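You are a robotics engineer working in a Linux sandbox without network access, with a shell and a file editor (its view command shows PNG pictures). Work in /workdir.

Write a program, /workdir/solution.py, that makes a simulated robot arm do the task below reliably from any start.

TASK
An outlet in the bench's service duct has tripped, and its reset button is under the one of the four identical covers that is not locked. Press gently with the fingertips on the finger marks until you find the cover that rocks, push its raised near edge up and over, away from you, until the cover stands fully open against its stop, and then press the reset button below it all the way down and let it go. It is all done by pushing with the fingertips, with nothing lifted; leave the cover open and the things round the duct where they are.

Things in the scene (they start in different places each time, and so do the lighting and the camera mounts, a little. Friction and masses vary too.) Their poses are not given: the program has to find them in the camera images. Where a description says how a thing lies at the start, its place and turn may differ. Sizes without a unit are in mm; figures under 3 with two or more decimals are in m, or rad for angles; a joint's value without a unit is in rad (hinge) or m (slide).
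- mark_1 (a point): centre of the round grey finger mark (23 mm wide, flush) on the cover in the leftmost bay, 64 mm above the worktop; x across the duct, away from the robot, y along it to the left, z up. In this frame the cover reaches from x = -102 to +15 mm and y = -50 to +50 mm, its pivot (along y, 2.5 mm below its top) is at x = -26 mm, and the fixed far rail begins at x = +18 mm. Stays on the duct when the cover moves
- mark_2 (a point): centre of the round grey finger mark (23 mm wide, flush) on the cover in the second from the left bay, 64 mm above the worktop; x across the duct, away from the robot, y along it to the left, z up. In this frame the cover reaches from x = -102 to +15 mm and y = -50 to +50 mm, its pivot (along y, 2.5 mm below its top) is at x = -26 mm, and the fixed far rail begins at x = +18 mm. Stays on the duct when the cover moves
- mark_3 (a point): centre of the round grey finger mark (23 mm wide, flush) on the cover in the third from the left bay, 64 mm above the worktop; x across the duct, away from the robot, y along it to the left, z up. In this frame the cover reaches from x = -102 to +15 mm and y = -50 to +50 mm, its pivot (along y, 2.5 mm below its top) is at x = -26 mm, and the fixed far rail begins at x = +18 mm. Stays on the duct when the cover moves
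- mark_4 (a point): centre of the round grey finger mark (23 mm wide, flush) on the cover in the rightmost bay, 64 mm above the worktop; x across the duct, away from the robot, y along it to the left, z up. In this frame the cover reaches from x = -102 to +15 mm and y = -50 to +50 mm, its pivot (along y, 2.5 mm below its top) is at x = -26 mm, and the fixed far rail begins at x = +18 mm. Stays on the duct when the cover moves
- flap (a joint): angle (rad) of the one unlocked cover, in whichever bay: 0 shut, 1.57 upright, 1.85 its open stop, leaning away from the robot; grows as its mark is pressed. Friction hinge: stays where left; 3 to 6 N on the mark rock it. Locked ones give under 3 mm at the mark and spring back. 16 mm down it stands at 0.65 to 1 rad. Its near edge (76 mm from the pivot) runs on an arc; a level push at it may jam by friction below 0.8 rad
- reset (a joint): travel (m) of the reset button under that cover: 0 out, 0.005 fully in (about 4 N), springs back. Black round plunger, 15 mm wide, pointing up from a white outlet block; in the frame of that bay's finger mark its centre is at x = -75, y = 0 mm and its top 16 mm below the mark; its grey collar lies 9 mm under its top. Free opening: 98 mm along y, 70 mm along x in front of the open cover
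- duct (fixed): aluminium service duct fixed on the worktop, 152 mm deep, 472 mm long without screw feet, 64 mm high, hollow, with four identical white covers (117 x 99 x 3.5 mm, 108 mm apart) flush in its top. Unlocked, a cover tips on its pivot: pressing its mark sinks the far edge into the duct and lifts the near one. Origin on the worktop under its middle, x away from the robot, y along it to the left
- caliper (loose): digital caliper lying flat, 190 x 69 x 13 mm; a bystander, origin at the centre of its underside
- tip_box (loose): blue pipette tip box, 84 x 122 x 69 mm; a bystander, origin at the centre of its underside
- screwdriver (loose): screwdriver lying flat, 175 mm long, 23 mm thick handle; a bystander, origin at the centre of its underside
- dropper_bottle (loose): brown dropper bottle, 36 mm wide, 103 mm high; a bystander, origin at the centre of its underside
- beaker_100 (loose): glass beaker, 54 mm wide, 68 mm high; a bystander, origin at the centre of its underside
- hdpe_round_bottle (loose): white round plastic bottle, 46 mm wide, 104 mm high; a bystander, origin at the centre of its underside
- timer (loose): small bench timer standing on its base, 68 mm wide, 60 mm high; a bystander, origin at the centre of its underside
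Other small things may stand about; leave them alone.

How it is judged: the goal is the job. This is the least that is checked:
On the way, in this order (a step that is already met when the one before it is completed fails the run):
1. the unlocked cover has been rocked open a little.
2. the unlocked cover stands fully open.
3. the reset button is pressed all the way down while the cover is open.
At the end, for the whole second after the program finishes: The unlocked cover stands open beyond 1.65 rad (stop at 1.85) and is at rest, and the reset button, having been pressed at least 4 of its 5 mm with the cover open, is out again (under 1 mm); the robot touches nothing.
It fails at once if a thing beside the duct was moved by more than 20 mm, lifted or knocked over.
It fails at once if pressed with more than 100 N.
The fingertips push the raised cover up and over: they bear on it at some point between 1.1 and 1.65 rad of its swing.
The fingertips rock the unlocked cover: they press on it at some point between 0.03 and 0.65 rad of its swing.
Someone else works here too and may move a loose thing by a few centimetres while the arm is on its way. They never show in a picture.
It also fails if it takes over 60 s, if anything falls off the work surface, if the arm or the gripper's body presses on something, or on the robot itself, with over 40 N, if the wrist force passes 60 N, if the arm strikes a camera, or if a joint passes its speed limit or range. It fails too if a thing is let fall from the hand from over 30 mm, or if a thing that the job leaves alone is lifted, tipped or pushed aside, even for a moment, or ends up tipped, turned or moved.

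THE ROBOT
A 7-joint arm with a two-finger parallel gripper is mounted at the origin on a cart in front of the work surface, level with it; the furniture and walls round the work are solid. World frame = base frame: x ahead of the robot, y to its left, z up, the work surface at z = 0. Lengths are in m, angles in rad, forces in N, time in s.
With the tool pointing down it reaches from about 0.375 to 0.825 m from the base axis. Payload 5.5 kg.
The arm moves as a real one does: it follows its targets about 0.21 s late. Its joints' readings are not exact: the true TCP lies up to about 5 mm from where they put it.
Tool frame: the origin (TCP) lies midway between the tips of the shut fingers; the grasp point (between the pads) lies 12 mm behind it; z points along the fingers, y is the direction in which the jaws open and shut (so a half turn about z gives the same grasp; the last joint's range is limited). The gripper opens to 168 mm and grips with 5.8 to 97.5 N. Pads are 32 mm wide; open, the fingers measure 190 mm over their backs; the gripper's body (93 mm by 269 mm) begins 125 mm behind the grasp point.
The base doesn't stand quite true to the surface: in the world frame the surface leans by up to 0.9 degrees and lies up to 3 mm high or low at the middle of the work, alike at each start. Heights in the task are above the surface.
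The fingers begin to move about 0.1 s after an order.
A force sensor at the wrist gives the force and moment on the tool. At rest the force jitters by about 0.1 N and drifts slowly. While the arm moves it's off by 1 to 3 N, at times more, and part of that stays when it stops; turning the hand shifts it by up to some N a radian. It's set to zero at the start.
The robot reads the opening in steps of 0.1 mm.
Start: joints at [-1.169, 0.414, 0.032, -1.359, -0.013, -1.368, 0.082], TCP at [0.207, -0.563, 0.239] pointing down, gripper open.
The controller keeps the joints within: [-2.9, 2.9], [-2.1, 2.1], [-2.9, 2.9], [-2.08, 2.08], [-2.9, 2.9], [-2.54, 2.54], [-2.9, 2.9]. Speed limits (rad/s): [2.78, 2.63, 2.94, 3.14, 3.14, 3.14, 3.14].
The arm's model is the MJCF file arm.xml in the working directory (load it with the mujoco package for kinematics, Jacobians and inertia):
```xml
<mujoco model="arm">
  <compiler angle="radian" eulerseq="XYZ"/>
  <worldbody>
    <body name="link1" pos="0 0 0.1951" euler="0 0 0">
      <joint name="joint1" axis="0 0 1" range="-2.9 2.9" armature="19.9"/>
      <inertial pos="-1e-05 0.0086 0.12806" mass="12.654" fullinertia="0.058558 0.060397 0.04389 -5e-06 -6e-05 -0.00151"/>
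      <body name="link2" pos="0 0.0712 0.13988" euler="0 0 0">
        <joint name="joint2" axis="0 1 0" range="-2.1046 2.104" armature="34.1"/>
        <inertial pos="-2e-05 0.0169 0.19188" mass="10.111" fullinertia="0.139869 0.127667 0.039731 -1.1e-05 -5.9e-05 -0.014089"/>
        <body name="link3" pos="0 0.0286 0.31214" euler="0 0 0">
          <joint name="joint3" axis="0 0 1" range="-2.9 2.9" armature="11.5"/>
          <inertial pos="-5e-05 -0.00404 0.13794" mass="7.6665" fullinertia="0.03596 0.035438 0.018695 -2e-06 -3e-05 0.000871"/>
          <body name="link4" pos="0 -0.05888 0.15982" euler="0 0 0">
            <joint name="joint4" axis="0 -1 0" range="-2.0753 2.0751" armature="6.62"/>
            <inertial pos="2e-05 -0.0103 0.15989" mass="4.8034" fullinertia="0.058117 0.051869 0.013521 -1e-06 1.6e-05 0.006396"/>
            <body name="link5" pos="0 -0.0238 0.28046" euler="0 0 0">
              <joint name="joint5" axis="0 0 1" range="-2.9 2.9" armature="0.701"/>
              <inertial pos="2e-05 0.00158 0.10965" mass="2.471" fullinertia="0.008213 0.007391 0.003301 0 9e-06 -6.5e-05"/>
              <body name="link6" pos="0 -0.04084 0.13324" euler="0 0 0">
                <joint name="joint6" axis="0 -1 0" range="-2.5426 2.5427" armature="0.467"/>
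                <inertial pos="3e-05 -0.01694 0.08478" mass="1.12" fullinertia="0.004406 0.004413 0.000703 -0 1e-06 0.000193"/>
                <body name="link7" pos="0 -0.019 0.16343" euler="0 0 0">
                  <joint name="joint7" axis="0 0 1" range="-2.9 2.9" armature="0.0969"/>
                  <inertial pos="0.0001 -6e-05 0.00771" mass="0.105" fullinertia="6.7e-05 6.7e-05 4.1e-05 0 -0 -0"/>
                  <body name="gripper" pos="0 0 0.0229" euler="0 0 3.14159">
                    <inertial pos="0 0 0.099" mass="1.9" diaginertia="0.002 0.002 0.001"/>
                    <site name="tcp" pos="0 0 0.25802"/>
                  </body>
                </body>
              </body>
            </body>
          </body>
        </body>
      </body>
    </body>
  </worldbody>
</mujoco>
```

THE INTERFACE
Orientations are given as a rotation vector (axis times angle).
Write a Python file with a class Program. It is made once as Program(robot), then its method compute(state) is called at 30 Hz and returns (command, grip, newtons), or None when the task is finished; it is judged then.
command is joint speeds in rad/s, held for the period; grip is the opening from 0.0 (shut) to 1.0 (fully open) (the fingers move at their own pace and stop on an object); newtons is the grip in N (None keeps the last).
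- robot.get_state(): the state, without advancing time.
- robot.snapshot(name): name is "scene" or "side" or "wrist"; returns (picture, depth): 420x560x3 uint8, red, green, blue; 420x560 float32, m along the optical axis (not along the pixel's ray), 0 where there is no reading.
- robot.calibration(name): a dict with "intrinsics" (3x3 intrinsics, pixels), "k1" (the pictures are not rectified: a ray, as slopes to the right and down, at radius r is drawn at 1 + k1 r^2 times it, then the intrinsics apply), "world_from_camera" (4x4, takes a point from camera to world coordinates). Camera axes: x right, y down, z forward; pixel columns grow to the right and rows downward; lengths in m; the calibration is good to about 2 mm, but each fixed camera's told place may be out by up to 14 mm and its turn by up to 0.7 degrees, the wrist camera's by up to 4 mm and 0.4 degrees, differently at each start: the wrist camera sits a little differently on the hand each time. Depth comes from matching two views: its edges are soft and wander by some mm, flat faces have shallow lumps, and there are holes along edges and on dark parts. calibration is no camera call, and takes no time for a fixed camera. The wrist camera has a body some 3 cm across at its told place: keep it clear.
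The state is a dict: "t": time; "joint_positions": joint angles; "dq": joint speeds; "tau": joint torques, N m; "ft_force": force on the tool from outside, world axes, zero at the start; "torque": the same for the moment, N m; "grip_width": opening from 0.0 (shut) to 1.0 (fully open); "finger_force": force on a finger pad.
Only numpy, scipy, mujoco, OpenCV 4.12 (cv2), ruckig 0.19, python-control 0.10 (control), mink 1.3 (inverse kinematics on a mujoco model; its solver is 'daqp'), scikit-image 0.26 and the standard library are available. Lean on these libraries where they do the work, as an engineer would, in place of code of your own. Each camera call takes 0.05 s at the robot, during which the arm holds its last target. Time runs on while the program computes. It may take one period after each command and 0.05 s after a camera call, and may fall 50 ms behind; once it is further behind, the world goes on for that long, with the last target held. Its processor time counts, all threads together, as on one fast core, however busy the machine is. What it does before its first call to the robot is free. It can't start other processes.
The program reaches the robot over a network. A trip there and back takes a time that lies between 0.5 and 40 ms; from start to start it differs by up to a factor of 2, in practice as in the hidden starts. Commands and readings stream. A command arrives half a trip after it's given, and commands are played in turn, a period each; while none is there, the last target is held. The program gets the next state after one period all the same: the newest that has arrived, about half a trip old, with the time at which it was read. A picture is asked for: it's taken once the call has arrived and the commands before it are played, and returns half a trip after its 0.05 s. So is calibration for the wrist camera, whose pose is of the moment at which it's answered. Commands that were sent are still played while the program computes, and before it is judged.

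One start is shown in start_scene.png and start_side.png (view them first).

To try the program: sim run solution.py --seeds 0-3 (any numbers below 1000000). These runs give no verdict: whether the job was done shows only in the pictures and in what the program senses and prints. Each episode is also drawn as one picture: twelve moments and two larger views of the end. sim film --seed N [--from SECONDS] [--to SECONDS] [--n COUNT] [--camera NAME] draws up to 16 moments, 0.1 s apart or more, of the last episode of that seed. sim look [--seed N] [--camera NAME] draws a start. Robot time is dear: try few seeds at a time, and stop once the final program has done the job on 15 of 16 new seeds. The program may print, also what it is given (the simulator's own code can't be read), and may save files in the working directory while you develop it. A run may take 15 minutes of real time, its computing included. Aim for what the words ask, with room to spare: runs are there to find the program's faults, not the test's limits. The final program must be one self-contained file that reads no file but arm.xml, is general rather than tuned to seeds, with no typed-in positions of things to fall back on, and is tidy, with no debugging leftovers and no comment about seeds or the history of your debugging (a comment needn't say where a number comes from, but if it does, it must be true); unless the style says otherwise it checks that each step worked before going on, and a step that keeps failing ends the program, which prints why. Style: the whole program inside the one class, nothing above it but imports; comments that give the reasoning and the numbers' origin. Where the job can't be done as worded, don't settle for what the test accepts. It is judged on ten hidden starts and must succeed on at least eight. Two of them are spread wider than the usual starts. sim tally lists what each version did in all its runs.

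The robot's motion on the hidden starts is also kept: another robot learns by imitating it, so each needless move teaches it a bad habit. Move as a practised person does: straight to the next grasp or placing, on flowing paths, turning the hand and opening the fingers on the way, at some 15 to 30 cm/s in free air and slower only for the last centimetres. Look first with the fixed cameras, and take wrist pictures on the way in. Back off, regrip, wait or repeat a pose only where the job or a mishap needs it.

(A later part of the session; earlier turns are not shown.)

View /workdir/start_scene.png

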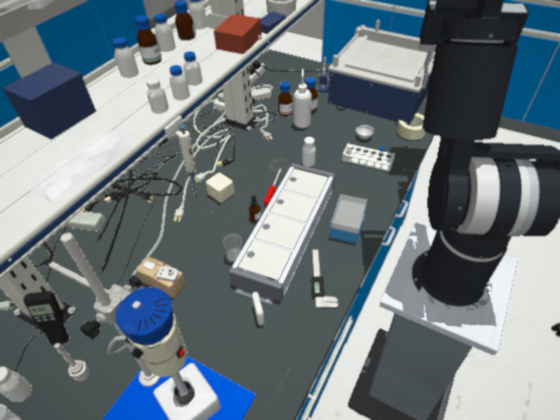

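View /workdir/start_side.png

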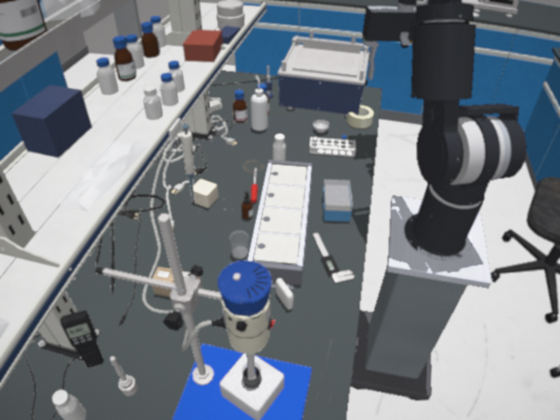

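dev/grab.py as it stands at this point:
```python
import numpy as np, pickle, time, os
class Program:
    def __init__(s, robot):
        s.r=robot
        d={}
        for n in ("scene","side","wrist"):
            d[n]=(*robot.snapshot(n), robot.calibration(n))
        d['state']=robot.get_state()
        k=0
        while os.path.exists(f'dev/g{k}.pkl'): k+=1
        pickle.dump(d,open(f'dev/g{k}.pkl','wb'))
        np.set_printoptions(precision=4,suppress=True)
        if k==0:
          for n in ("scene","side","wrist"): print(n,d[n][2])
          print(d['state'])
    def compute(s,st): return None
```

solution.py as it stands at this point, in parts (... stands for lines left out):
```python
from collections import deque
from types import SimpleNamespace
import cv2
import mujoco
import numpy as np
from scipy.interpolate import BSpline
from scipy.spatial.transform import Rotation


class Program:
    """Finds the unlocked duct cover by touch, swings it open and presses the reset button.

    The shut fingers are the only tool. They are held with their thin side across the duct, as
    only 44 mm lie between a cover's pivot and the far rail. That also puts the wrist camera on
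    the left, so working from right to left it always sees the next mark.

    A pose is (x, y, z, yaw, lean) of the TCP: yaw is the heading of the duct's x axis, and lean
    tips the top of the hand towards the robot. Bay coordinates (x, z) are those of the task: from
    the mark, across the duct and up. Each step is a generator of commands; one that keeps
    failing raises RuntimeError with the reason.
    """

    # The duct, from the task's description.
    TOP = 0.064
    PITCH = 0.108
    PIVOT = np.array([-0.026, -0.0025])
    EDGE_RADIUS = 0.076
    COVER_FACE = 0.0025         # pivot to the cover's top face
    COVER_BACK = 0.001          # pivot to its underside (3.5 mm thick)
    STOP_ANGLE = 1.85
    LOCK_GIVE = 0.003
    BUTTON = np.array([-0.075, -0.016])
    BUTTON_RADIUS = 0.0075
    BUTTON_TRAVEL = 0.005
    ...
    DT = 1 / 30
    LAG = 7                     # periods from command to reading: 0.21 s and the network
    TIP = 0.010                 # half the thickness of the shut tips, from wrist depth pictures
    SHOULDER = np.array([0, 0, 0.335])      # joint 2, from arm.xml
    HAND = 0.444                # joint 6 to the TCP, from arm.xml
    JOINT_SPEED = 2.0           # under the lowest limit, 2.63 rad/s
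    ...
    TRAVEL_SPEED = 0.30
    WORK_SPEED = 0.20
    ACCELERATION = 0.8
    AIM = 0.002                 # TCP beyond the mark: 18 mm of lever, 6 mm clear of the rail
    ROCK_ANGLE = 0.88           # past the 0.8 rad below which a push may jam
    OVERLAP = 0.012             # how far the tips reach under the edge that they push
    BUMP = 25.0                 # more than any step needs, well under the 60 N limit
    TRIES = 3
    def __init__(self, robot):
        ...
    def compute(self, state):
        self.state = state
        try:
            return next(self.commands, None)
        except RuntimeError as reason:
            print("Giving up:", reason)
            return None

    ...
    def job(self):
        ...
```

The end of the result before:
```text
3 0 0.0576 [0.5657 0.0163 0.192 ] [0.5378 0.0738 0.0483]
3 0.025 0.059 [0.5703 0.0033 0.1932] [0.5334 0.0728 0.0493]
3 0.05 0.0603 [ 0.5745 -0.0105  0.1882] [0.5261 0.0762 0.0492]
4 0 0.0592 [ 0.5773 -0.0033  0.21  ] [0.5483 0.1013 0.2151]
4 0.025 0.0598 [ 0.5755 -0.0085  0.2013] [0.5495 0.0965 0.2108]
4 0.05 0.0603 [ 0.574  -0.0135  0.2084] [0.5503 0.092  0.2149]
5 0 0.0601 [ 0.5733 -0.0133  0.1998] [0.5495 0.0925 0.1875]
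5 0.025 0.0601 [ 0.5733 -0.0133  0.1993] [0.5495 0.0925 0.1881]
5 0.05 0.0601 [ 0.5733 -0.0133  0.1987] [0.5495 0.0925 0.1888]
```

```bash
cd /workdir; cat > solution.py <<'E'
from collections import deque
from types import SimpleNamespace

import cv2
import mujoco
import numpy as np
from scipy.interpolate import BSpline
from scipy.spatial.transform import Rotation


class Program:
    """Finds the unlocked duct cover by touch, swings it open and presses the reset button.

    The shut fingers are the only tool. They are held with their thin side across the duct, as
    only 44 mm lie between a cover's pivot and the far rail. The wrist camera is then on their
    left, so working from right to left it always sees the next mark.

    A pose is (x, y, z, yaw, lean) of the TCP: yaw is the heading of the duct's x axis, and lean
    tips the top of the hand towards the robot. Bay coordinates (x, z) are those of the task: from
    the mark, across the duct and up. Each step is a generator of commands; one that keeps
    failing raises RuntimeError with the reason.
    """

    # The duct, from the task's description.
    TOP = 0.064
    PITCH = 0.108
    PIVOT = np.array([-0.026, -0.0025])
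    EDGE_RADIUS = 0.076
    COVER_FACE = 0.0025         # pivot to the cover's top face
    COVER_BACK = 0.001          # pivot to its underside (the cover is 3.5 mm thick)
    STOP_ANGLE = 1.85
    LOCK_GIVE = 0.003
    BUTTON = np.array([-0.075, -0.016])
    BUTTON_RADIUS = 0.0075
    BUTTON_TRAVEL = 0.005

    # The robot.
    DT = 1 / 30
    LAG = 7                     # periods from a command to its reading: 0.21 s and the network
    TIP = 0.010                 # half the thickness of the shut tips, measured in wrist pictures
    SHOULDER = np.array([0, 0, 0.335])      # height of joint 2, from arm.xml
    HAND = 0.444                # joint 6 to the TCP, from arm.xml
    JOINT_SPEED = 2.0           # under the lowest limit, 2.63 rad/s

    # Choices.
    TRAVEL_SPEED = 0.30
    WORK_SPEED = 0.20
    ACCELERATION = 0.8
    PROBE_SPEED = 0.006         # times lag times a lock's stiffness (about 10 N/mm): 14 N
    AIM = 0.002                 # TCP beyond the mark: 18 mm of lever, 6 mm clear of the rail
    ROCK_ANGLE = 0.88           # past the 0.8 rad below which a push may jam
    OVERLAP = 0.012             # how far the tips reach below the edge that they push
    TOUCH = 2.0                 # N: over the sensor's noise, under the 3 N of the lightest hinge
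    BUMP = 28.0                 # N: more than any step needs, well under the 60 N limit
    TRIES = 3

    def __init__(self, robot):
        self.robot = robot
        self.model = mujoco.MjModel.from_xml_path("arm.xml")
        self.data = mujoco.MjData(self.model)
        self.state = robot.get_state()
        self.q = np.array(self.state["joint_positions"])    # joint targets sent so far
        hand = self.hand_at(self.q)
        self.pose = np.r_[hand[:3, 3], np.arctan2(hand[1, 1], hand[0, 1]), 0.0]
        self.velocity = np.zeros(5)
        self.force_zero = np.zeros(3)
        self.wrist = robot.calibration("wrist")
        self.mount = np.linalg.inv(hand) @ self.wrist["world_from_camera"]
        self.marks = None       # world positions, rightmost first
        self.yaw = 0.0
        self.bay = 0            # index of the mark being worked on
        self.commands = self.job()

    def compute(self, state):
        self.state = state
        return next(self.commands, None)

    # ---------------------------------------------------------------- the job

    def job(self):
        try:
            self.find_duct()
            self.centre_camera_on_fingers()
            yield from self.approach()
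            yield from self.find_unlocked_cover()
            angle = yield from self.rock_cover()
            yield from self.open_and_reset(angle)
            print(f"Done: the cover at mark_{4 - self.bay} is open and its outlet is reset.")
        except RuntimeError as reason:
            print("Giving up:", reason)
            if self.pose[2] < self.TOP + 0.1:
                yield from self.glide([self.backed_off(self.pose, 0.08)], 0.1, guard=False)

    def approach(self):
        """Fly towards the rightmost mark, and fix the duct with the wrist camera on the way."""
        start = self.pose.copy()
        for distance in (0.12, 0.08, 0.05):
            # The way in stays 110 mm over the duct: 70 mm over the tallest things beside it.
            above = self.pose_at(0, 0.11)
            back = (start - above)[:2] / np.linalg.norm((start - above)[:2])
            entry = above + np.r_[0.13 * back, 0, 0, 0]
            legs = [entry] if distance > 0.1 else []
            yield from self.glide(
                legs + [above, self.over_mark(0.04)], self.TRAVEL_SPEED,
                until=lambda: np.linalg.norm((self.pose - above)[:2]) < distance)
            if self.refine_duct(self.look("wrist")):
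                return
        raise RuntimeError("the wrist camera does not see the marks where the fixed ones did")

    def find_unlocked_cover(self):
        """Press mark after mark; ends with the fingertips 3 mm down in the cover that gives."""
        # The stiffest hinge (6 N at the mark's 26 mm) takes 9 N at the tips' 18 mm of lever.
        # Should all four seem locked, go back along the row a little more firmly.
        presses = [(bay, 12.0) for bay in (0, 1, 2, 3)] + [(bay, 18.0) for bay in (3, 2, 1, 0)]
        for count, (self.bay, force) in enumerate(presses):
            if count == 0:
                # Only the camera (good to 4 mm) has told the height so far.
                path = [self.over_mark(0.08), self.over_mark(0.035), self.over_mark(0.006)]
            else:
                # The last touch tells it but for the bench's lean: 0.9 degrees, 1.7 mm a bay.
                path = [self.backed_off(self.pose, 0.028),
                        self.over_mark(0.030), self.over_mark(0.0035)]
            yield from self.glide(path, self.WORK_SPEED, end_speed=self.PROBE_SPEED)
            down = self.orientation(self.pose)[:, 2]
            felt = yield from self.feel(down, self.PROBE_SPEED, stiffness=10e3, force=force,
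                                        reach=0.020, give=self.LOCK_GIVE)
            if felt.touch is None:
                raise RuntimeError(f"felt no cover at mark_{4 - self.bay}")
            # The camera looks along the fingers, so its error in range lies that way too.
            self.marks += down * (felt.touch[2] - self.over_mark(0)[2]) / down[2]
            if not felt.blocked:
                return
            if count < 3:
                self.refine_next_mark(self.look("wrist"))
        raise RuntimeError("none of the four covers rocks")

    def rock_cover(self):
        """Press on until the near edge stands high, rise off the cover and return its angle."""
        goal, angle = self.ROCK_ANGLE, 0.0
        for _ in range(self.TRIES):
            # The tips' near corner bears on the tipping face. Drawing it 4 mm nearer as it
            # sinks follows the cover and leaves more room to the far rail.
            x = self.AIM - self.TIP - 0.004
            z = self.PIVOT[1] + (self.COVER_FACE - (x - self.PIVOT[0]) * np.sin(goal)) / np.cos(goal)
            bottom = self.pose_at(x, z, side=-1)
            yield from self.glide([bottom], 0.04)
            # The lagging hand is only just off the cover when the picture is taken.
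            yield from self.glide([self.backed_off(bottom, 0.04)], self.WORK_SPEED, end_speed=0.15)
            angle = self.cover_angle(self.look("wrist"))
            if angle > 0.7:
                return angle
            goal = min(goal + 0.08, 1.0)
        raise RuntimeError(f"the cover rocks no further than {angle:.2f} rad")

    def open_and_reset(self, angle):
        for _ in range(self.TRIES):
            at_stop = yield from self.push_cover_over(angle)
            if at_stop:
                yield from self.press_reset()
            angle = yield from self.withdraw()
            if at_stop and angle > self.STOP_ANGLE - 0.15:
                return
        raise RuntimeError(f"the cover does not get to its stop (last seen at {angle:.2f} rad)")

    def push_cover_over(self, angle):
        """Loop over the raised edge, then carry it along its arc; True if the stop was felt.

        Rising with the edge keeps it from sliding on the fingers, so friction cannot jam it.
        """
        x, z = self.on_cover(angle, self.EDGE_RADIUS)
        first, last = min(angle, 1.6) - 0.12, self.STOP_ANGLE - 0.08
        front = self.pushing(first)
        path = [self.backed_off(front, 0.012) - np.r_[0.016 * self.across(), 0, 0],
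                front - np.r_[0.014 * self.across(), 0, 0]]
        speeds = [self.WORK_SPEED, 0.1]
        if self.in_bay(self.pose[:3])[0] > x:
            # The spline cuts these corners; it passes the edge by about 15 mm.
            path = [self.backed_off(self.pose, z + 0.024 - self.in_bay(self.pose[:3])[2]),
                    self.pose_at(x + 0.005, z + 0.028), self.pose_at(x - 0.034, z + 0.024)] + path
            speeds = [self.WORK_SPEED] * 3 + speeds
        for swing in np.linspace(first, last, 10):
            path.append(self.pushing(swing))
            speeds.append(0.05 if swing < angle + 0.1 else 0.09)    # meet the edge softly
        yield from self.glide(path, speeds, end_speed=0.012)
        onward = np.sin(self.STOP_ANGLE) * self.across() + [0, 0, np.cos(self.STOP_ANGLE)]
        felt = yield from self.feel(onward, 0.012, stiffness=3e3, force=5.0, reach=0.020)
        # A block well short of the stop's known place is a jam, not the stop.
        return felt.blocked and (self.tcp() - self.pushing(self.STOP_ANGLE)[:3]) @ onward > -0.006

    def press_reset(self):
        """Draw back from the open cover, sink into the bay and press the button home."""
        x, z = self.BUTTON
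        # A leaning tip meets the plunger's rim before its middle.
        z += self.BUTTON_RADIUS * abs(np.tan(self.pose_at(x, z)[4]))
        path = [self.pose_at(x, self.in_bay(self.pose[:3])[2]), self.pose_at(x, 0.015)]
        for _ in range(self.TRIES):
            yield from self.glide(path + [self.pose_at(x, z + 0.003)], self.WORK_SPEED,
                                  end_speed=0.01)
            # 8 N is twice what the spring takes: only the end of the travel pushes back so hard.
            felt = yield from self.feel(np.array([0, 0, -1.0]), 0.01, stiffness=6e3, force=8.0,
                                        reach=0.016)
            # The collar is 4 mm below the pressed button, so 3 mm tell the two apart.
            depth = z - self.in_bay(self.tcp())[2]
            if felt.blocked and abs(depth - self.BUTTON_TRAVEL) < 0.003:
                return
            path = [self.pose_at(x, z + 0.025)]
        raise RuntimeError(f"the button did not bottom out at 5 mm (went {depth * 1e3:.1f} mm)")

    def withdraw(self):
        """Let go, rise clear in front of the cover and return the angle at which it is seen."""
        x = self.BUTTON[0]
        yield from self.glide([self.pose_at(x, 0.06), self.pose_at(x, 0.095)], self.WORK_SPEED)
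        return self.cover_angle(self.look("wrist"))

    # ---------------------------------------------------------------- geometry of a bay

    def across(self):
        return np.array([np.cos(self.yaw), np.sin(self.yaw), 0.0])

    def along(self):
        return np.array([-np.sin(self.yaw), np.cos(self.yaw), 0.0])

    def in_bay(self, points):
        """World points in the frame of the present mark."""
        return (points - self.marks[self.bay]) @ np.c_[self.across(), self.along(), [0, 0, 1]]

    def lean_for(self, point):
        """Lean the hand as far towards the robot as the elbow allows.

        Held across the duct, the gripper's body reaches 135 mm past the fingers, towards the
        shelf and what hangs from it. Leaning draws it back where the duct is far, and leaning the
        other way brings a near button into reach. With the wrist 0.49 m from the shoulder the
        elbow is bent by about 1.95 of its 2.08 rad. The upper bound keeps the fingers' backs
        off a cover rocked to 1 rad.
        """
        reach = point - self.SHOULDER
        ahead, up = reach @ self.across(), reach[2]
        sine = (reach @ reach + self.HAND**2 - 0.49**2) / (2 * self.HAND * np.hypot(ahead, up))
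        return np.clip(np.arcsin(np.clip(sine, -1, 1)) + np.arctan2(up, ahead), -0.4, 0.46)

    def pose_at(self, x, z, side=0):
        """The pose with the tips' middle, near corner (side -1) or far corner (+1) at (x, z)."""
        point = self.marks[self.bay] + x * self.across() + [0, 0, z]
        pose = np.r_[point, self.yaw, self.lean_for(point)]
        pose[:3] -= side * self.TIP * self.orientation(pose)[:, 1]
        return pose

    def backed_off(self, pose, distance):
        """The pose drawn back along the fingers."""
        return pose - np.r_[distance * self.orientation(pose)[:, 2], 0, 0]

    def over_mark(self, gap):
        """The pose from which the tips' lowest corner meets the mark after this much travel."""
        lean = self.pose_at(0, 0)[4]
        return self.backed_off(self.pose_at(self.AIM, self.TIP * abs(np.sin(lean))), gap)

    def on_cover(self, angle, radius):
        """(x, z) of the underside of the cover's near part, this far out from the pivot."""
        cos, sin = np.cos(angle), np.sin(angle)
        return self.PIVOT + radius * np.array([-cos, sin]) - self.COVER_BACK * np.array([sin, cos])

    def pushing(self, angle):
        """The pose in which the fingertips bear on the cover standing at this angle."""
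        edge = self.pose_at(*self.on_cover(angle, self.EDGE_RADIUS), side=1)
        if angle + edge[4] < np.pi / 2:     # flatter than the fingers: its edge meets their back
            return self.backed_off(edge, -self.OVERLAP)
        return self.pose_at(*self.on_cover(angle, self.EDGE_RADIUS - self.OVERLAP), side=1)

    # ---------------------------------------------------------------- seeing

    def look(self, name):
        """A picture with its camera's model and pose."""
        before = self.robot.get_state()
        picture, depth = self.robot.snapshot(name)
        after = self.robot.get_state()
        if name == "wrist":
            # The picture dates from the start of the call's 0.05 s, and the arm may be moving.
            share = min(0.05 / (after["t"] - before["t"]), 1.0)
            joints = (1 - share) * after["joint_positions"] + share * before["joint_positions"]
            camera, pose = self.wrist, self.hand_at(joints) @ self.mount
        else:
            camera = self.robot.calibration(name)
            pose = camera["world_from_camera"]
        # In log brightness a mark has the same contrast in light and in shadow.
        grey = np.log(cv2.cvtColor(picture, cv2.COLOR_RGB2GRAY).astype(np.float32) + 5)
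        return SimpleNamespace(grey=grey, depth=depth, pose=pose, k1=camera["k1"],
                               focal=np.diag(camera["intrinsics"])[:2],
                               centre=camera["intrinsics"][:2, 2])

    @staticmethod
    def cloud(view):
        """World points of every second row and column of the depth picture."""
        rows, columns = 2 * np.array(np.nonzero(view.depth[::2, ::2]))
        drawn = (np.array([columns, rows]) - view.centre[:, None]) / view.focal[:, None]
        rays = drawn
        for _ in range(3):
            rays = drawn / (1 + view.k1 * (rays[0]**2 + rays[1]**2))
        points = np.vstack([rays, np.ones(len(rows))]) * view.depth[rows, columns]
        return (view.pose[:3, :3] @ points + view.pose[:3, 3:]).T

    @staticmethod
    def mark_map(view, xs, ys, height, inner, outer):
        """How much each cell of a level grid looks like a mark (0.25 at best), and the height
        above the grid of what the depth picture shows there (nan for no reading).

        The score is the step in brightness from an inner to an outer circle, clipped in each
        direction so that the edge of a shadow or of a rail cannot outweigh a whole rim.
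        """
        grid = np.stack(np.broadcast_arrays(xs[:, None], ys, height), axis=-1)
        local = (grid - view.pose[:3, 3]) @ view.pose[:3, :3]
        rays = local[..., :2] / local[..., 2:]
        pixels = rays * (1 + view.k1 * (rays**2).sum(-1, keepdims=True)) * view.focal + view.centre
        pixels = pixels.astype(np.float32)
        grey = cv2.remap(view.grey, pixels, None, cv2.INTER_LINEAR, borderMode=cv2.BORDER_REPLICATE)
        depth = cv2.remap(view.depth, pixels, None, cv2.INTER_NEAREST)
        rise = np.where(depth > 0, (view.pose[2, 3] - height) * (1 - depth / local[..., 2]), np.nan)
        score = np.zeros_like(grey)
        for turn in np.arange(24) * np.pi / 12:
            ray = np.array([np.cos(turn), np.sin(turn)]) / (xs[1] - xs[0])
            light, dark = (np.roll(grey, np.rint(radius * ray).astype(int), (0, 1))
                           for radius in (outer, inner))
            score += np.clip(light - dark, -0.25, 0.25) / 24
        return cv2.GaussianBlur(score, (0, 0), 1), rise

    def find_row(self, view):
        """The best row of four marks within the arm's reach: (score, middle x, middle y, yaw)."""
        cell = 0.003
        xs, ys = np.arange(0.3, 0.85, cell), np.arange(-0.6, 0.6, cell)
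        score, rise = self.mark_map(view, xs, ys, self.TOP, 0.004, 0.016)
        # A mark may be hidden by something higher, but cannot be where the bare bench shows.
        score[rise > 0.025] = 0
        score[rise < -0.035] = -0.25
        best = (-np.inf, 0, 0, 0)
        for yaw in np.radians(np.arange(-45, 45.1, 1.0)):
            step = np.array([-np.sin(yaw), np.cos(yaw)]) * self.PITCH / cell
            total = sum(np.roll(score, np.rint(k * step).astype(int), (0, 1))
                        for k in (-1.5, -0.5, 0.5, 1.5))
            i, j = np.unravel_index(total.argmax(), total.shape)
            best = max(best, (total[i, j], xs[i], ys[j], yaw))
        return np.array(best)

    def find_duct(self):
        """Place the marks from the fixed cameras, to some 2 cm."""
        for _ in range(self.TRIES):
            rows = np.array([self.find_row(self.look(name)) for name in ("scene", "side")])
            best = rows[rows[:, 0].argmax()]
            if best[0] > 0.45:      # more than two marks' worth, as those in shadow score less
                agree = np.linalg.norm(rows[:, 1:3] - best[1:3], axis=1) < self.PITCH / 2
                x, y, self.yaw = np.average(rows[agree, 1:], axis=0, weights=rows[agree, 0])
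                self.marks = [x, y, self.TOP] + np.outer(np.arange(4) - 1.5,
                                                         self.PITCH * self.along())
                return
        raise RuntimeError("the fixed cameras show no row of four finger marks")

    def centre_camera_on_fingers(self):
        """Take out the wrist camera's error along the jaws, the direction with least room.

        At the start it sees the faces of both open pads, which truly lie 84 mm to either side.
        """
        view = self.look("wrist")
        view.pose = self.mount
        x, y, z = self.cloud(view).T
        pads = [y[(abs(x) < 0.01) & (abs(y - side) < 0.01) & (abs(z + 0.022) < 0.014)]
                for side in (-0.084, 0.084)]
        if min(map(len, pads)) >= 10:
            self.mount[1, 3] -= (np.median(pads[0]) + np.median(pads[1])) / 2

    def find_mark(self, view, guess, spread):
        """The mark within `spread` of the guess and at its height, or None if none shows."""
        span = np.arange(-spread - 0.015, spread + 0.0155, 0.001)
        xs, ys = guess[0] + span, guess[1] + span
        score, rise = self.mark_map(view, xs, ys, guess[2], 0.010, 0.013)   # rim at 11.5 mm
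        score[~(abs(rise) < 0.008) | (np.hypot(span[:, None], span) > spread)] = 0
        if score.max() < 0.13:      # over half a rim
            return None
        i, j = np.unravel_index(score.argmax(), score.shape)
        peak = (score > 0.85 * score[i, j]) & (np.hypot(xs[:, None] - xs[i], ys - ys[j]) < 0.004)
        i, j = np.nonzero(peak)
        return np.array([xs[i].mean(), ys[j].mean(), guess[2]])

    def refine_duct(self, view):
        """Place the row from two neighbouring marks in a wrist picture; False if it shows none."""
        points = self.in_bay(self.cloud(view))
        middle = points[(abs(points[:, 0] + 0.045) < 0.03) & (abs(points[:, 2]) < 0.02)]
        found = []
        for k, guess in enumerate(self.marks[:3]):
            cover = middle[abs(middle[:, 1] - k * self.PITCH) < 0.04, 2]
            seen = len(cover) > 50
            found.append(self.find_mark(view, guess + [0, 0, np.median(cover)], 0.05)
                         if seen else None)
        for k in (0, 1):
            if found[k] is None or found[k + 1] is None:
                continue
            dx, dy, _ = found[k + 1] - found[k]
            yaw = np.arctan2(-dx, dy)
            if abs(np.hypot(dx, dy) - self.PITCH) < 0.004 and abs(yaw - self.yaw) < 0.07:
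                self.yaw = yaw
                self.marks = found[k] + np.outer(np.arange(4) - k, self.PITCH * self.along())
                return True
        return False

    def refine_next_mark(self, view):
        """Seen from one bay away, a mark is free of most of the joints' error.

        If it does not show, the row as placed so far is still good to a millimetre or two.
        """
        mark = self.find_mark(view, self.marks[self.bay + 1], 0.008)
        if mark is not None:
            self.marks[self.bay + 1:] += mark - self.marks[self.bay + 1]

    def cover_angle(self, view):
        """The cover's angle from the depth of a strip of it beside the fingers; 0 if shut."""
        x, y, z = self.in_bay(self.cloud(view)).T
        x, z = x - self.PIVOT[0], z - self.PIVOT[1]
        radius = np.hypot(x, z)
        strip = (y > 0.024) & (y < 0.044) & (radius > 0.03) & (radius < 0.07) & (z > 0.012)
        return float(np.median(np.arctan2(z[strip], -x[strip]))) if strip.sum() >= 15 else 0.0

    # ---------------------------------------------------------------- moving

    def hand_at(self, joints):
        self.data.qpos[:] = joints
        mujoco.mj_kinematics(self.model, self.data)
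        hand = np.eye(4)
        hand[:3, :3], hand[:3, 3] = self.data.site_xmat[0].reshape(3, 3), self.data.site_xpos[0]
        return hand

    def tcp(self):
        return self.hand_at(self.state["joint_positions"])[:3, 3]

    @staticmethod
    def orientation(pose):
        """Tool axes: x (the camera's side) to the left, y across the duct, z down."""
        turn = Rotation.from_euler("ZY", [pose[3], -pose[4]]).as_matrix()
        return turn @ np.array([[0, 1, 0], [1, 0, 0], [0, 0, -1.0]])

    def command(self, pose):
        """The command that takes the joint targets to this pose in one period.

        Newton steps on six joints; joint 3 stays as it is, which keeps the elbow up.
        """
        q, goal, free = self.q.copy(), self.orientation(pose), [0, 1, 3, 4, 5, 6]
        jacobian = np.zeros((6, 7))
        for _ in range(2):
            hand = self.hand_at(q)
            mujoco.mj_comPos(self.model, self.data)
            mujoco.mj_jacSite(self.model, self.data, jacobian[:3], jacobian[3:], 0)
            error = np.r_[pose[:3] - hand[:3, 3],
                          Rotation.from_matrix(goal @ hand[:3, :3].T).as_rotvec()]
            q[free] += np.linalg.solve(jacobian[:, free], error)
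        if np.any(abs(q) > self.model.jnt_range[:, 1] - 0.01):
            raise RuntimeError("the duct is out of the arm's reach")
        speeds = (q - self.q) / self.DT
        speeds /= max(1.0, abs(speeds).max() / self.JOINT_SPEED)
        self.q += speeds * self.DT
        self.velocity, self.pose = (pose - self.pose) / self.DT, pose
        return speeds, 0.0, 40.0    # a firm grip makes the two fingers one stiff tool

    def glide(self, poses, speeds, end_speed=0.0, until=None, guard=True):
        """Flow to the last pose on a B-spline that the others shape, within their speed limits."""
        limits = list(np.broadcast_to(speeds, len(poses)))
        start_speed = np.linalg.norm(self.velocity[:3])
        # Set off in the present direction, over the distance in which the hand could stop.
        lead = [self.pose]
        if start_speed > 0.03:
            lead.append(self.pose + self.velocity * start_speed / (2 * self.ACCELERATION))
        control = np.c_[np.array(lead + list(poses)),
                        [max(limits[0], start_speed)] * len(lead) + limits]
        degree = min(3, len(control) - 1)
        knots = np.r_[[0] * degree, np.linspace(0, 1, len(control) - degree + 1), [1] * degree]
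        curve = BSpline(knots, control, degree)(np.linspace(0, 1, 300))
        path, speed = curve[:, :5], curve[:, 5].copy()

        # Slow down for bends, then for what can be gained and shed from sample to sample.
        steps = np.diff(path[:, :3], axis=0)
        lengths = np.linalg.norm(steps, axis=1) + 1e-9
        bend = np.linalg.norm(np.diff(steps / lengths[:, None], axis=0), axis=1) / lengths[1:]
        speed[1:-1] = np.minimum(speed[1:-1], np.sqrt(self.ACCELERATION / (bend + 1e-9)))
        speed[0], speed[-1] = start_speed, end_speed
        gain = 2 * self.ACCELERATION * np.r_[0, np.cumsum(lengths)]
        squared = np.minimum.accumulate(speed**2 - gain) + gain
        squared = np.minimum.accumulate((squared + gain)[::-1])[::-1] - gain
        speed = np.sqrt(np.maximum(squared, 1e-8))
        times = np.r_[0, np.cumsum(2 * lengths / (speed[:-1] + speed[1:]))]

        for time in np.linspace(0, times[-1], int(np.ceil(times[-1] / self.DT)) + 1)[1:]:
            if until is not None and until():
                return
            if guard and np.linalg.norm(self.state["ft_force"] - self.force_zero) > self.BUMP:
                raise RuntimeError("the hand met something unexpected")
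            yield self.command(np.array([np.interp(time, times, column) for column in path.T]))
        self.velocity *= end_speed / max(np.linalg.norm(self.velocity[:3]), end_speed, 1e-9)

    def feel(self, direction, speed, stiffness, force, reach, give=np.inf):
        """Creep on until pushed back with `force` (blocked), `give` past the touch, or `reach`.

        What was commanded in the last 0.23 s is still to come whatever is felt now. So no more is
        kept under way than would raise the force to 4 N over `force` against `stiffness` (N/m).
        """
        under_way = deque([speed * self.DT] * (self.LAG - 1), maxlen=self.LAG - 1)
        readings, touch, gone = [], None, 0.0
        while gone < reach and len(readings) < 6 / self.DT:
            readings.append(self.state["ft_force"])
            if len(readings) == self.LAG + 4:
                # The lagging hand has finished braking: zero the sensor, unless it is in touch.
                calm = np.mean(readings[-4:], axis=0)
                if np.linalg.norm(calm - self.force_zero) < 4.0:
                    self.force_zero = calm
            push, here = (self.force_zero - readings[-1]) @ direction, self.tcp()
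            if push < self.TOUCH:
                touch = None
            elif touch is None and (len(readings) > self.LAG or push > force):
                touch = here
            if push > force or (touch is not None and (here - touch) @ direction > give):
                return SimpleNamespace(touch=touch, blocked=push > force)
            room = (force + 4.0 - push) / stiffness - sum(under_way)
            under_way.append(np.clip(room, 0, speed * self.DT))
            gone += under_way[-1]
            yield self.command(self.pose + np.r_[under_way[-1] * direction, 0, 0])
        return SimpleNamespace(touch=touch, blocked=False)
E
cat > dev/offline.py <<'E'
# perception on saved pictures + kinematic dry run with a crude 2-D cover
import sys,pickle,time,numpy as np,cv2
sys.path.insert(0,'.')
from solution import Program
np.set_printoptions(precision=4,suppress=True,linewidth=160)
class R:
    def __init__(s,d): s.d=d;s.t=0
    def get_state(s): return dict(s.d['state'],t=s.t)
    def snapshot(s,n): s.t+=.06;return s.d[n][:2]
    def calibration(s,n): return s.d[n][2]
if __name__=='__main__':
  for k in range(4):
    p=Program(R(pickle.load(open(f'dev/g{k}.pkl','rb'))))
    for n in('scene','side'):
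        t=time.process_time();print(n,p.find_row(p.look(n)),time.process_time()-t)
    m=p.mount[1,3];p.centre_camera_on_fingers();print(p.mount[1,3]-m)
E
python dev/offline.py
cat > dev/dry.py <<'E'
import sys;sys.path.insert(0,'dev')
from offline import *
from types import SimpleNamespace
import matplotlib; matplotlib.use('Agg'); import matplotlib.pyplot as plt
d=pickle.load(open('dev/g0.pkl','rb'))
class Dry(Program):
    def find_duct(s): s.yaw=s.Y;s.marks=np.array([*s.C,.064])+np.outer(np.arange(4)-1.5,.108*s.along())
    def look(s,n): s.tag.append(len(s.tr));return None
    def centre_camera_on_fingers(s):pass
    def refine_duct(s,v):return True
    def refine_next_mark(s,v):pass
    def cover_angle(s,v): s.nc+=1;return s.A if s.nc==1 else 1.85
    def tcp(s):return s.pose[:3]
    def feel(s,di,speed,stiffness,force,reach,give=np.inf):
        L={10e3:.006,3e3:.005,6e3:.008}.get(stiffness,.006)
        for i in range(int(L/speed*30)): yield s.command(s.pose+np.r_[di*speed/30,0,0])
        return SimpleNamespace(touch=s.over_mark(0)[:3],blocked=not(give<1 and s.bay==s.B))
def run(C,Y,B,A=.88):
    p=Dry(R(d));p.C,p.Y,p.B,p.A,p.nc,p.tr,p.tag=C,Y,B,A,0,[],[]
    while (c:=p.compute(dict(d['state'],ft_force=np.zeros(3)))) is not None: p.tr.append(np.r_[p.pose,p.q,c[0]])
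    p.tr=np.array(p.tr);return p
import io,contextlib
f,a=plt.subplots(3,3,figsize=(20,16))
for k,(C,Y,B) in enumerate([((.48,0),-.35,0),((.55,.05),0,2),((.6,0),-.3,3)]):
    p=run(C,Y,B);T=p.tr;b=p.in_bay(T[:,:3])*1e3;ax=a[0,k];m=np.arange(len(T))>p.tag[-2]-40
    for s in(-1,1): ax.plot(b[m,0]+s*10*np.cos(T[m,4]),b[m,2]+s*10*np.sin(T[m,4]),'.-',ms=3)
    for th in(0,.88,1.85): e=np.array([p.on_cover(th,r) for r in(-.041,.076)])*1e3;ax.plot(*e.T,'k')
    ax.plot([18,30],[0,0],'r',[-115,-104],[0,0],'r',[-82,-68],[-16,-16],'r');ax.set_aspect(1);ax.grid()
    a[1,k].plot(np.arange(len(T)-1)/30,np.linalg.norm(np.diff(T[:,:3],axis=0),axis=1)*30);a[1,k].plot(np.arange(len(T))/30,T[:,4]);a[1,k].grid()
    a[2,k].plot(T[:,1],T[:,2],'.-',T[:,1],T[:,0],'.-');a[2,k].plot(T[p.tag,1],T[p.tag,2],'ro');a[2,k].set_aspect(1);a[2,k].grid()
plt.tight_layout();plt.savefig('dev/o.png',dpi=85)
for x in(.47,.54,.61):
  for y in(-.1,.15):
    for Y in(-.5,0,.5):
      out=[]
      for B in(0,1,3):
        s=io.StringIO()
        with contextlib.redirect_stdout(s): p=run((x,y),Y,B)
        T=p.tr;far=[(t[:3]+p.orientation(t)@[0,.135,-.155])[0] for t in T];low=min((t[:3]+p.orientation(t)@[0,sg*.135,-.155])[2] for t in T for sg in(-1,1))
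        out.append((s.getvalue()[:4],abs(T[:,8]).max().round(2).item(),abs(T[:,11]).max().round(2).item(),abs(T[:,12:]).max().round(2).item(),round(float(max(far)),3),round(float(low),3)))
      print(x,y,Y,out)
E
python dev/dry.py
```

View /workdir/dev/o.png

```text
scene [0.8725 0.54   0.135  0.3665] 0.01873217699999996
side [0.8708 0.564  0.135  0.3665] 0.015013096000000004
-0.0007739151656292881
scene [ 0.9366  0.519   0.063  -0.2793] 0.016974145999999912
side [ 0.843   0.525   0.084  -0.2793] 0.014799675999999984
-0.0008966956422432892
scene [0.9154 0.582  0.084  0.    ] 0.018038836000000114
side [ 0.9089  0.582   0.072  -0.0175] 0.014538546000000041
0.00026102905785500147
scene [ 0.8131  0.537  -0.027  -0.0175] 0.017495467000000042
side [ 0.8402  0.528  -0.042  -0.0175] 0.014341544999999956
0.003158675056594777
Done: the cover at mark_4 is open and its outlet is reset.
Traceback (most recent call last):
  File "/workdir/dev/dry.py", line 30, in <module>
    a[2,k].plot(T[:,1],T[:,2],'.-',T[:,1],T[:,0],'.-');a[2,k].plot(T[p.tag,1],T[p.tag,2],'ro');a[2,k].set_aspect(1);a[2,k].grid()
                                                                   ~^^^^^^^^^
IndexError: index 274 is out of bounds for axis 0 with size 274
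```

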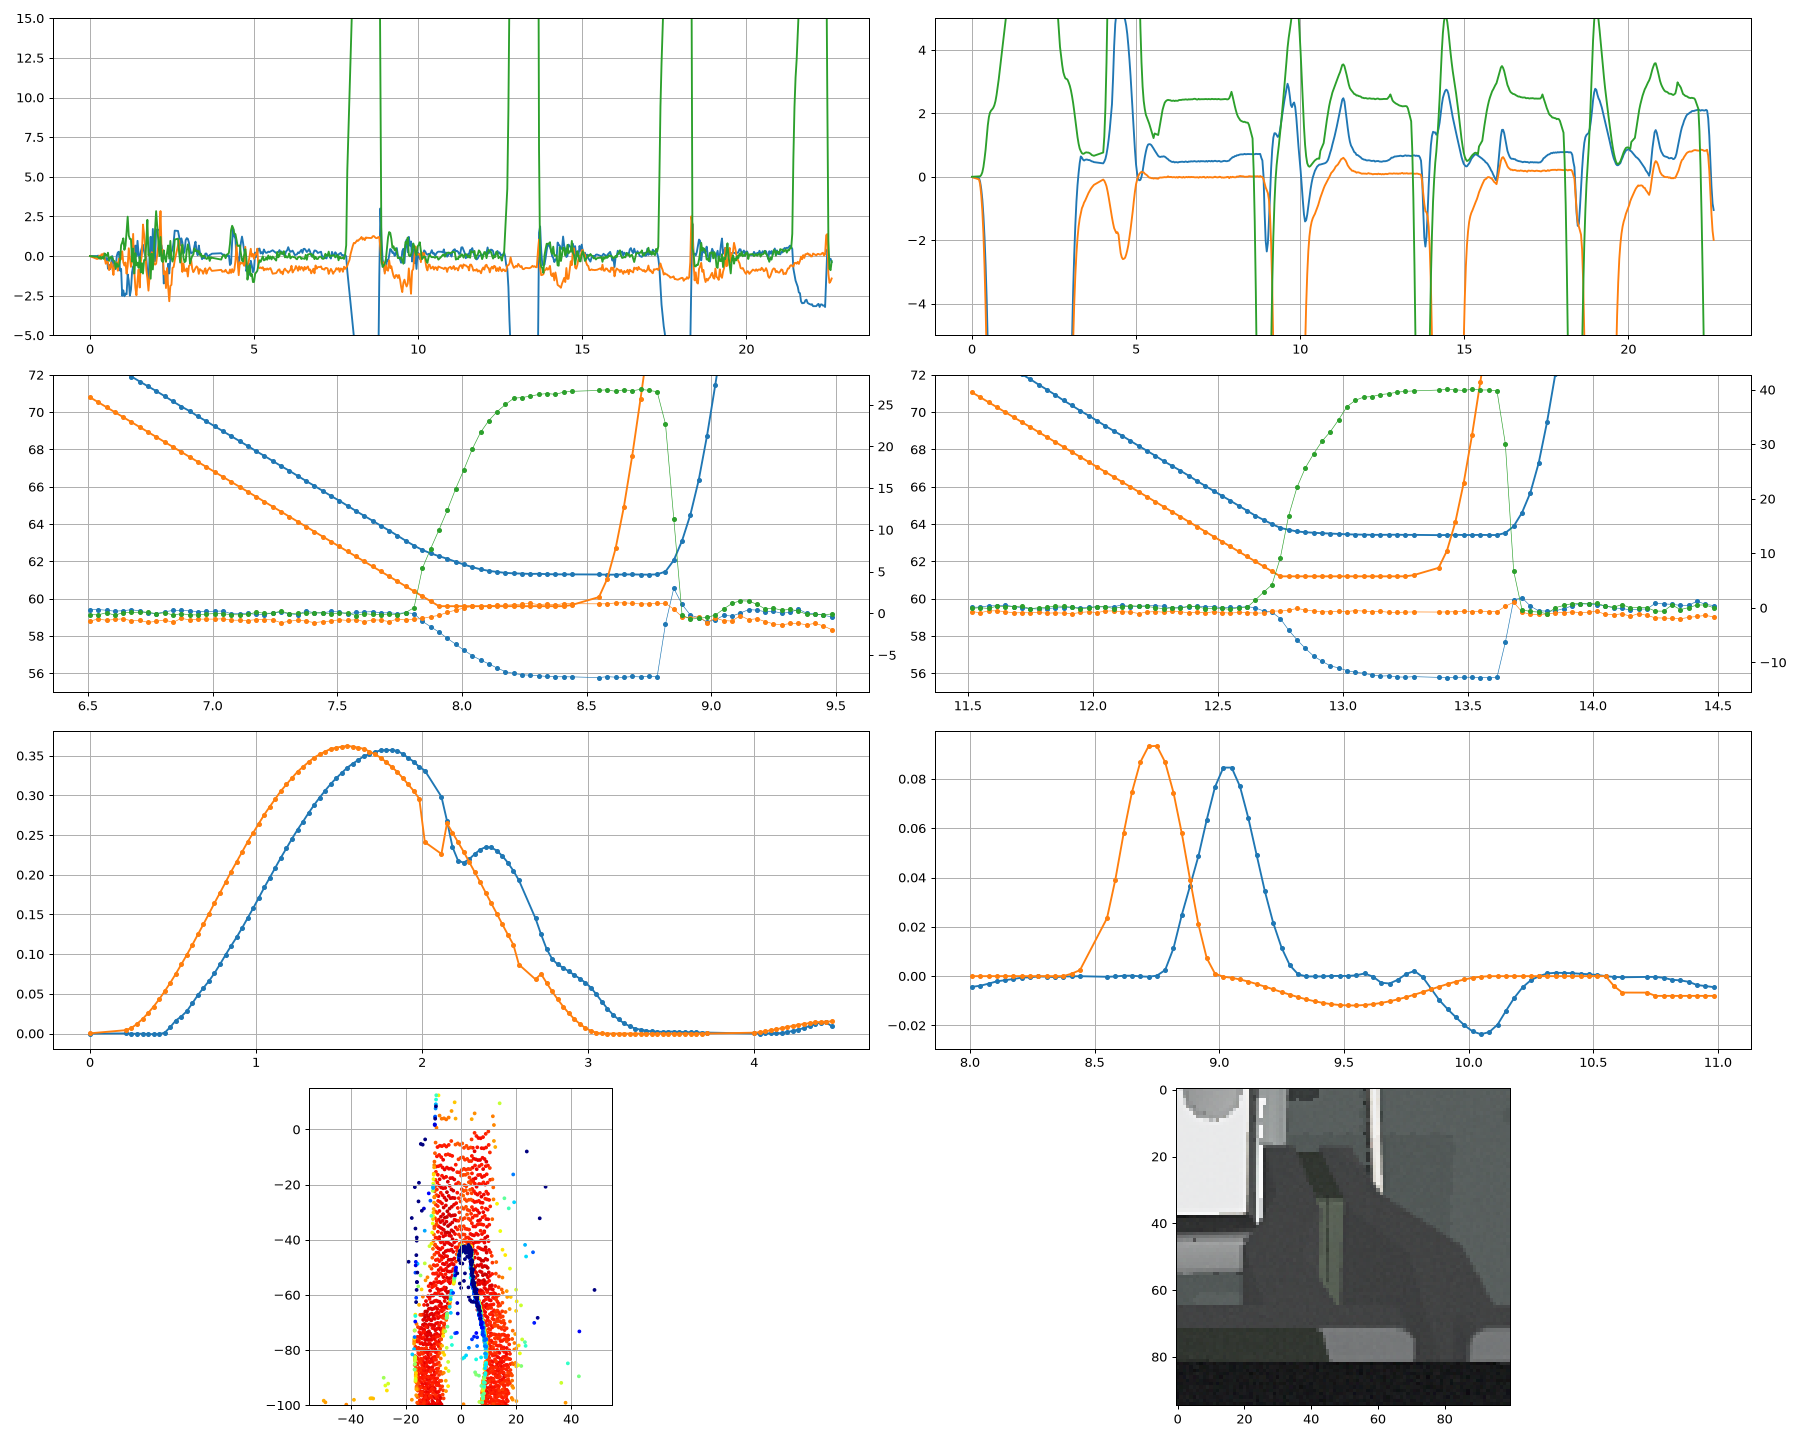

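```bash
cd /workdir; sed -i 's/s.tag.append(len(s.tr))/s.tag.append(len(s.tr)-1)/' dev/dry.py; python dev/dry.py
```

View /workdir/dev/o.png

```text
Done: the cover at mark_4 is open and its outlet is reset.
Done: the cover at mark_2 is open and its outlet is reset.
Giving up: the duct is out of the arm's reach
Traceback (most recent call last):
  File "/workdir/solution.py", line 87, in job
    yield from self.open_and_reset(angle)
  File "/workdir/solution.py", line 157, in open_and_reset
    at_stop = yield from self.push_cover_over(angle)
              ^^^^^^^^^^^^^^^^^^^^^^^^^^^^^^^^^^^^^^
  File "/workdir/solution.py", line 184, in push_cover_over
    yield from self.glide(path, speeds, end_speed=0.012)
  File "/workdir/solution.py", line 491, in glide
    yield self.command(np.array([np.interp(time, times, column) for column in path.T]))
          ~~~~~~~~~~~~^^^^^^^^^^^^^^^^^^^^^^^^^^^^^^^^^^^^^^^^^^^^^^^^^^^^^^^^^^^^^^^^^
  File "/workdir/solution.py", line 452, in command
    raise RuntimeError("the duct is out of the arm's reach")
RuntimeError: the duct is out of the arm's reach

During handling of the above exception, another exception occurred:

Traceback (most recent call last):
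  File "/workdir/dev/dry.py", line 25, in <module>
    p=run(C,Y,B);T=p.tr;b=p.in_bay(T[:,:3])*1e3;ax=a[0,k];m=np.arange(len(T))>p.tag[-2]-40
  File "/workdir/dev/dry.py", line 20, in run
    while (c:=p.compute(dict(d['state'],ft_force=np.zeros(3)))) is not None: p.tr.append(np.r_[p.pose,p.q,c[0]])
              ~~~~~~~~~^^^^^^^^^^^^^^^^^^^^^^^^^^^^^^^^^^^^^^^
  File "/workdir/solution.py", line 76, in compute
    return next(self.commands, None)
  File "/workdir/solution.py", line 92, in job
    yield from self.glide([self.backed_off(self.pose, 0.08)], 0.1, guard=False)
  File "/workdir/solution.py", line 491, in glide
    yield self.command(np.array([np.interp(time, times, column) for column in path.T]))
          ~~~~~~~~~~~~^^^^^^^^^^^^^^^^^^^^^^^^^^^^^^^^^^^^^^^^^^^^^^^^^^^^^^^^^^^^^^^^^
  File "/workdir/solution.py", line 452, in command
    raise RuntimeError("the duct is out of the arm's reach")
RuntimeError: the duct is out of the arm's reach
```

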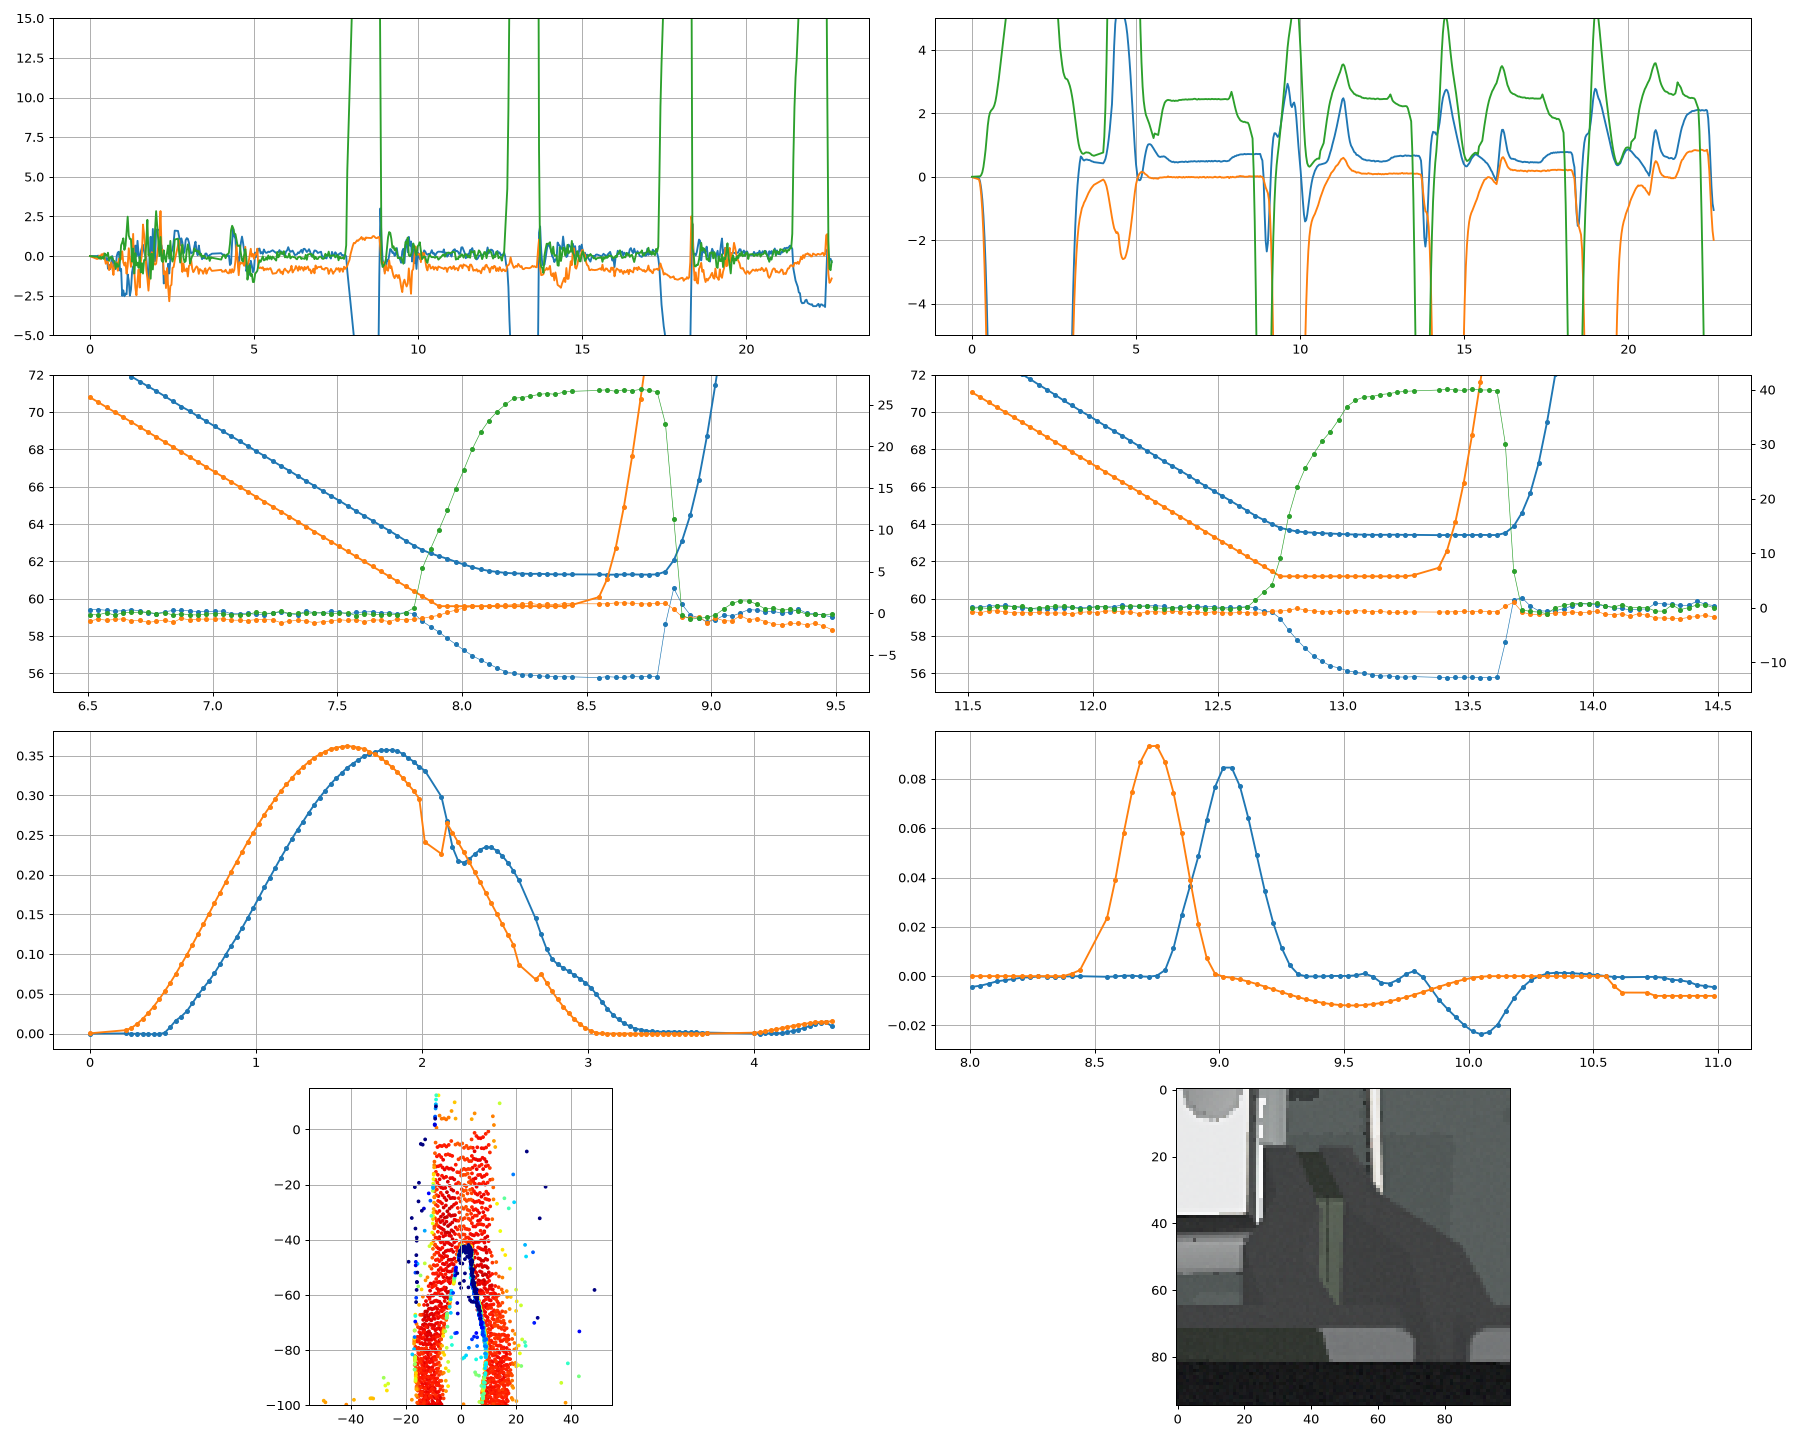

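```bash
cd /workdir; python - <<'E'
import sys;sys.path.insert(0,'dev')
from offline import *
d=pickle.load(open('dev/g0.pkl','rb'))
p=Program(R(d));p.model.jnt_range[:,1]=9;p.JOINT_SPEED=1e3
for x,y in((.47,-.2),(.47,0),(.47,.3),(.55,-.2),(.55,.15),(.65,-.2),(.65,.15),(.6,.3)):
  o=[]
  for Y in(-.45,0,.45):
    p.marks=np.array([[x,y,.064]]);p.yaw=Y
    for bx,bz in((0,-.02),(-.075,-.02),(-.05,.08)):
        g=p.pose_at(bx,bz);a=p.pose.copy()
        for u in np.linspace(0,1,20):p.command(a+(g-a)*u)
        o.append(f'{g[4]:5.2f}/{p.q[3]:.2f}')
    o.append('|')
  print(x,y,*o)
E
```

```text
0.47 -0.2  0.10/-1.99 -0.07/-1.99  0.09/-1.99 |  0.11/-1.98 -0.06/-1.99  0.11/-1.98 |  0.16/-1.96 -0.00/-1.99  0.23/-1.95 |
0.47 0  0.01/-1.99 -0.16/-1.97  0.02/-1.99 |  0.01/-1.99 -0.16/-1.99  0.00/-1.99 |  0.01/-1.99 -0.16/-2.00  0.02/-1.99 |
0.47 0.3  0.46/-2.07  0.41/-2.08  0.46/-1.99 |  0.25/-2.04  0.09/-2.00  0.26/-2.03 |  0.20/-2.00  0.04/-1.99  0.19/-2.00 |
0.55 -0.2  0.26/-2.01  0.10/-1.99  0.25/-2.00 |  0.28/-1.96  0.12/-1.98  0.27/-1.97 |  0.42/-1.91  0.27/-1.94  0.46/-1.90 |
0.55 0.15  0.32/-2.06  0.17/-2.02  0.36/-2.05 |  0.24/-2.02  0.08/-2.00  0.23/-2.01 |  0.23/-1.98  0.07/-1.99  0.22/-1.98 |
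0.65 -0.2  0.46/-2.05  0.31/-2.02  0.45/-2.03 |  0.46/-1.89  0.34/-1.96  0.46/-1.93 |  0.46/-1.70  0.46/-1.80  0.46/-1.70 |
0.65 0.15  0.46/-1.96  0.46/-2.08  0.46/-1.93 |  0.46/-2.09  0.29/-2.03  0.43/-2.04 |  0.46/-1.95  0.29/-1.97  0.43/-1.96 |
0.6 0.3  0.46/-1.82  0.46/-1.89  0.46/-1.77 |  0.46/-2.03  0.36/-2.07  0.46/-2.02 |  0.45/-2.03  0.29/-2.00  0.42/-2.00 |
```

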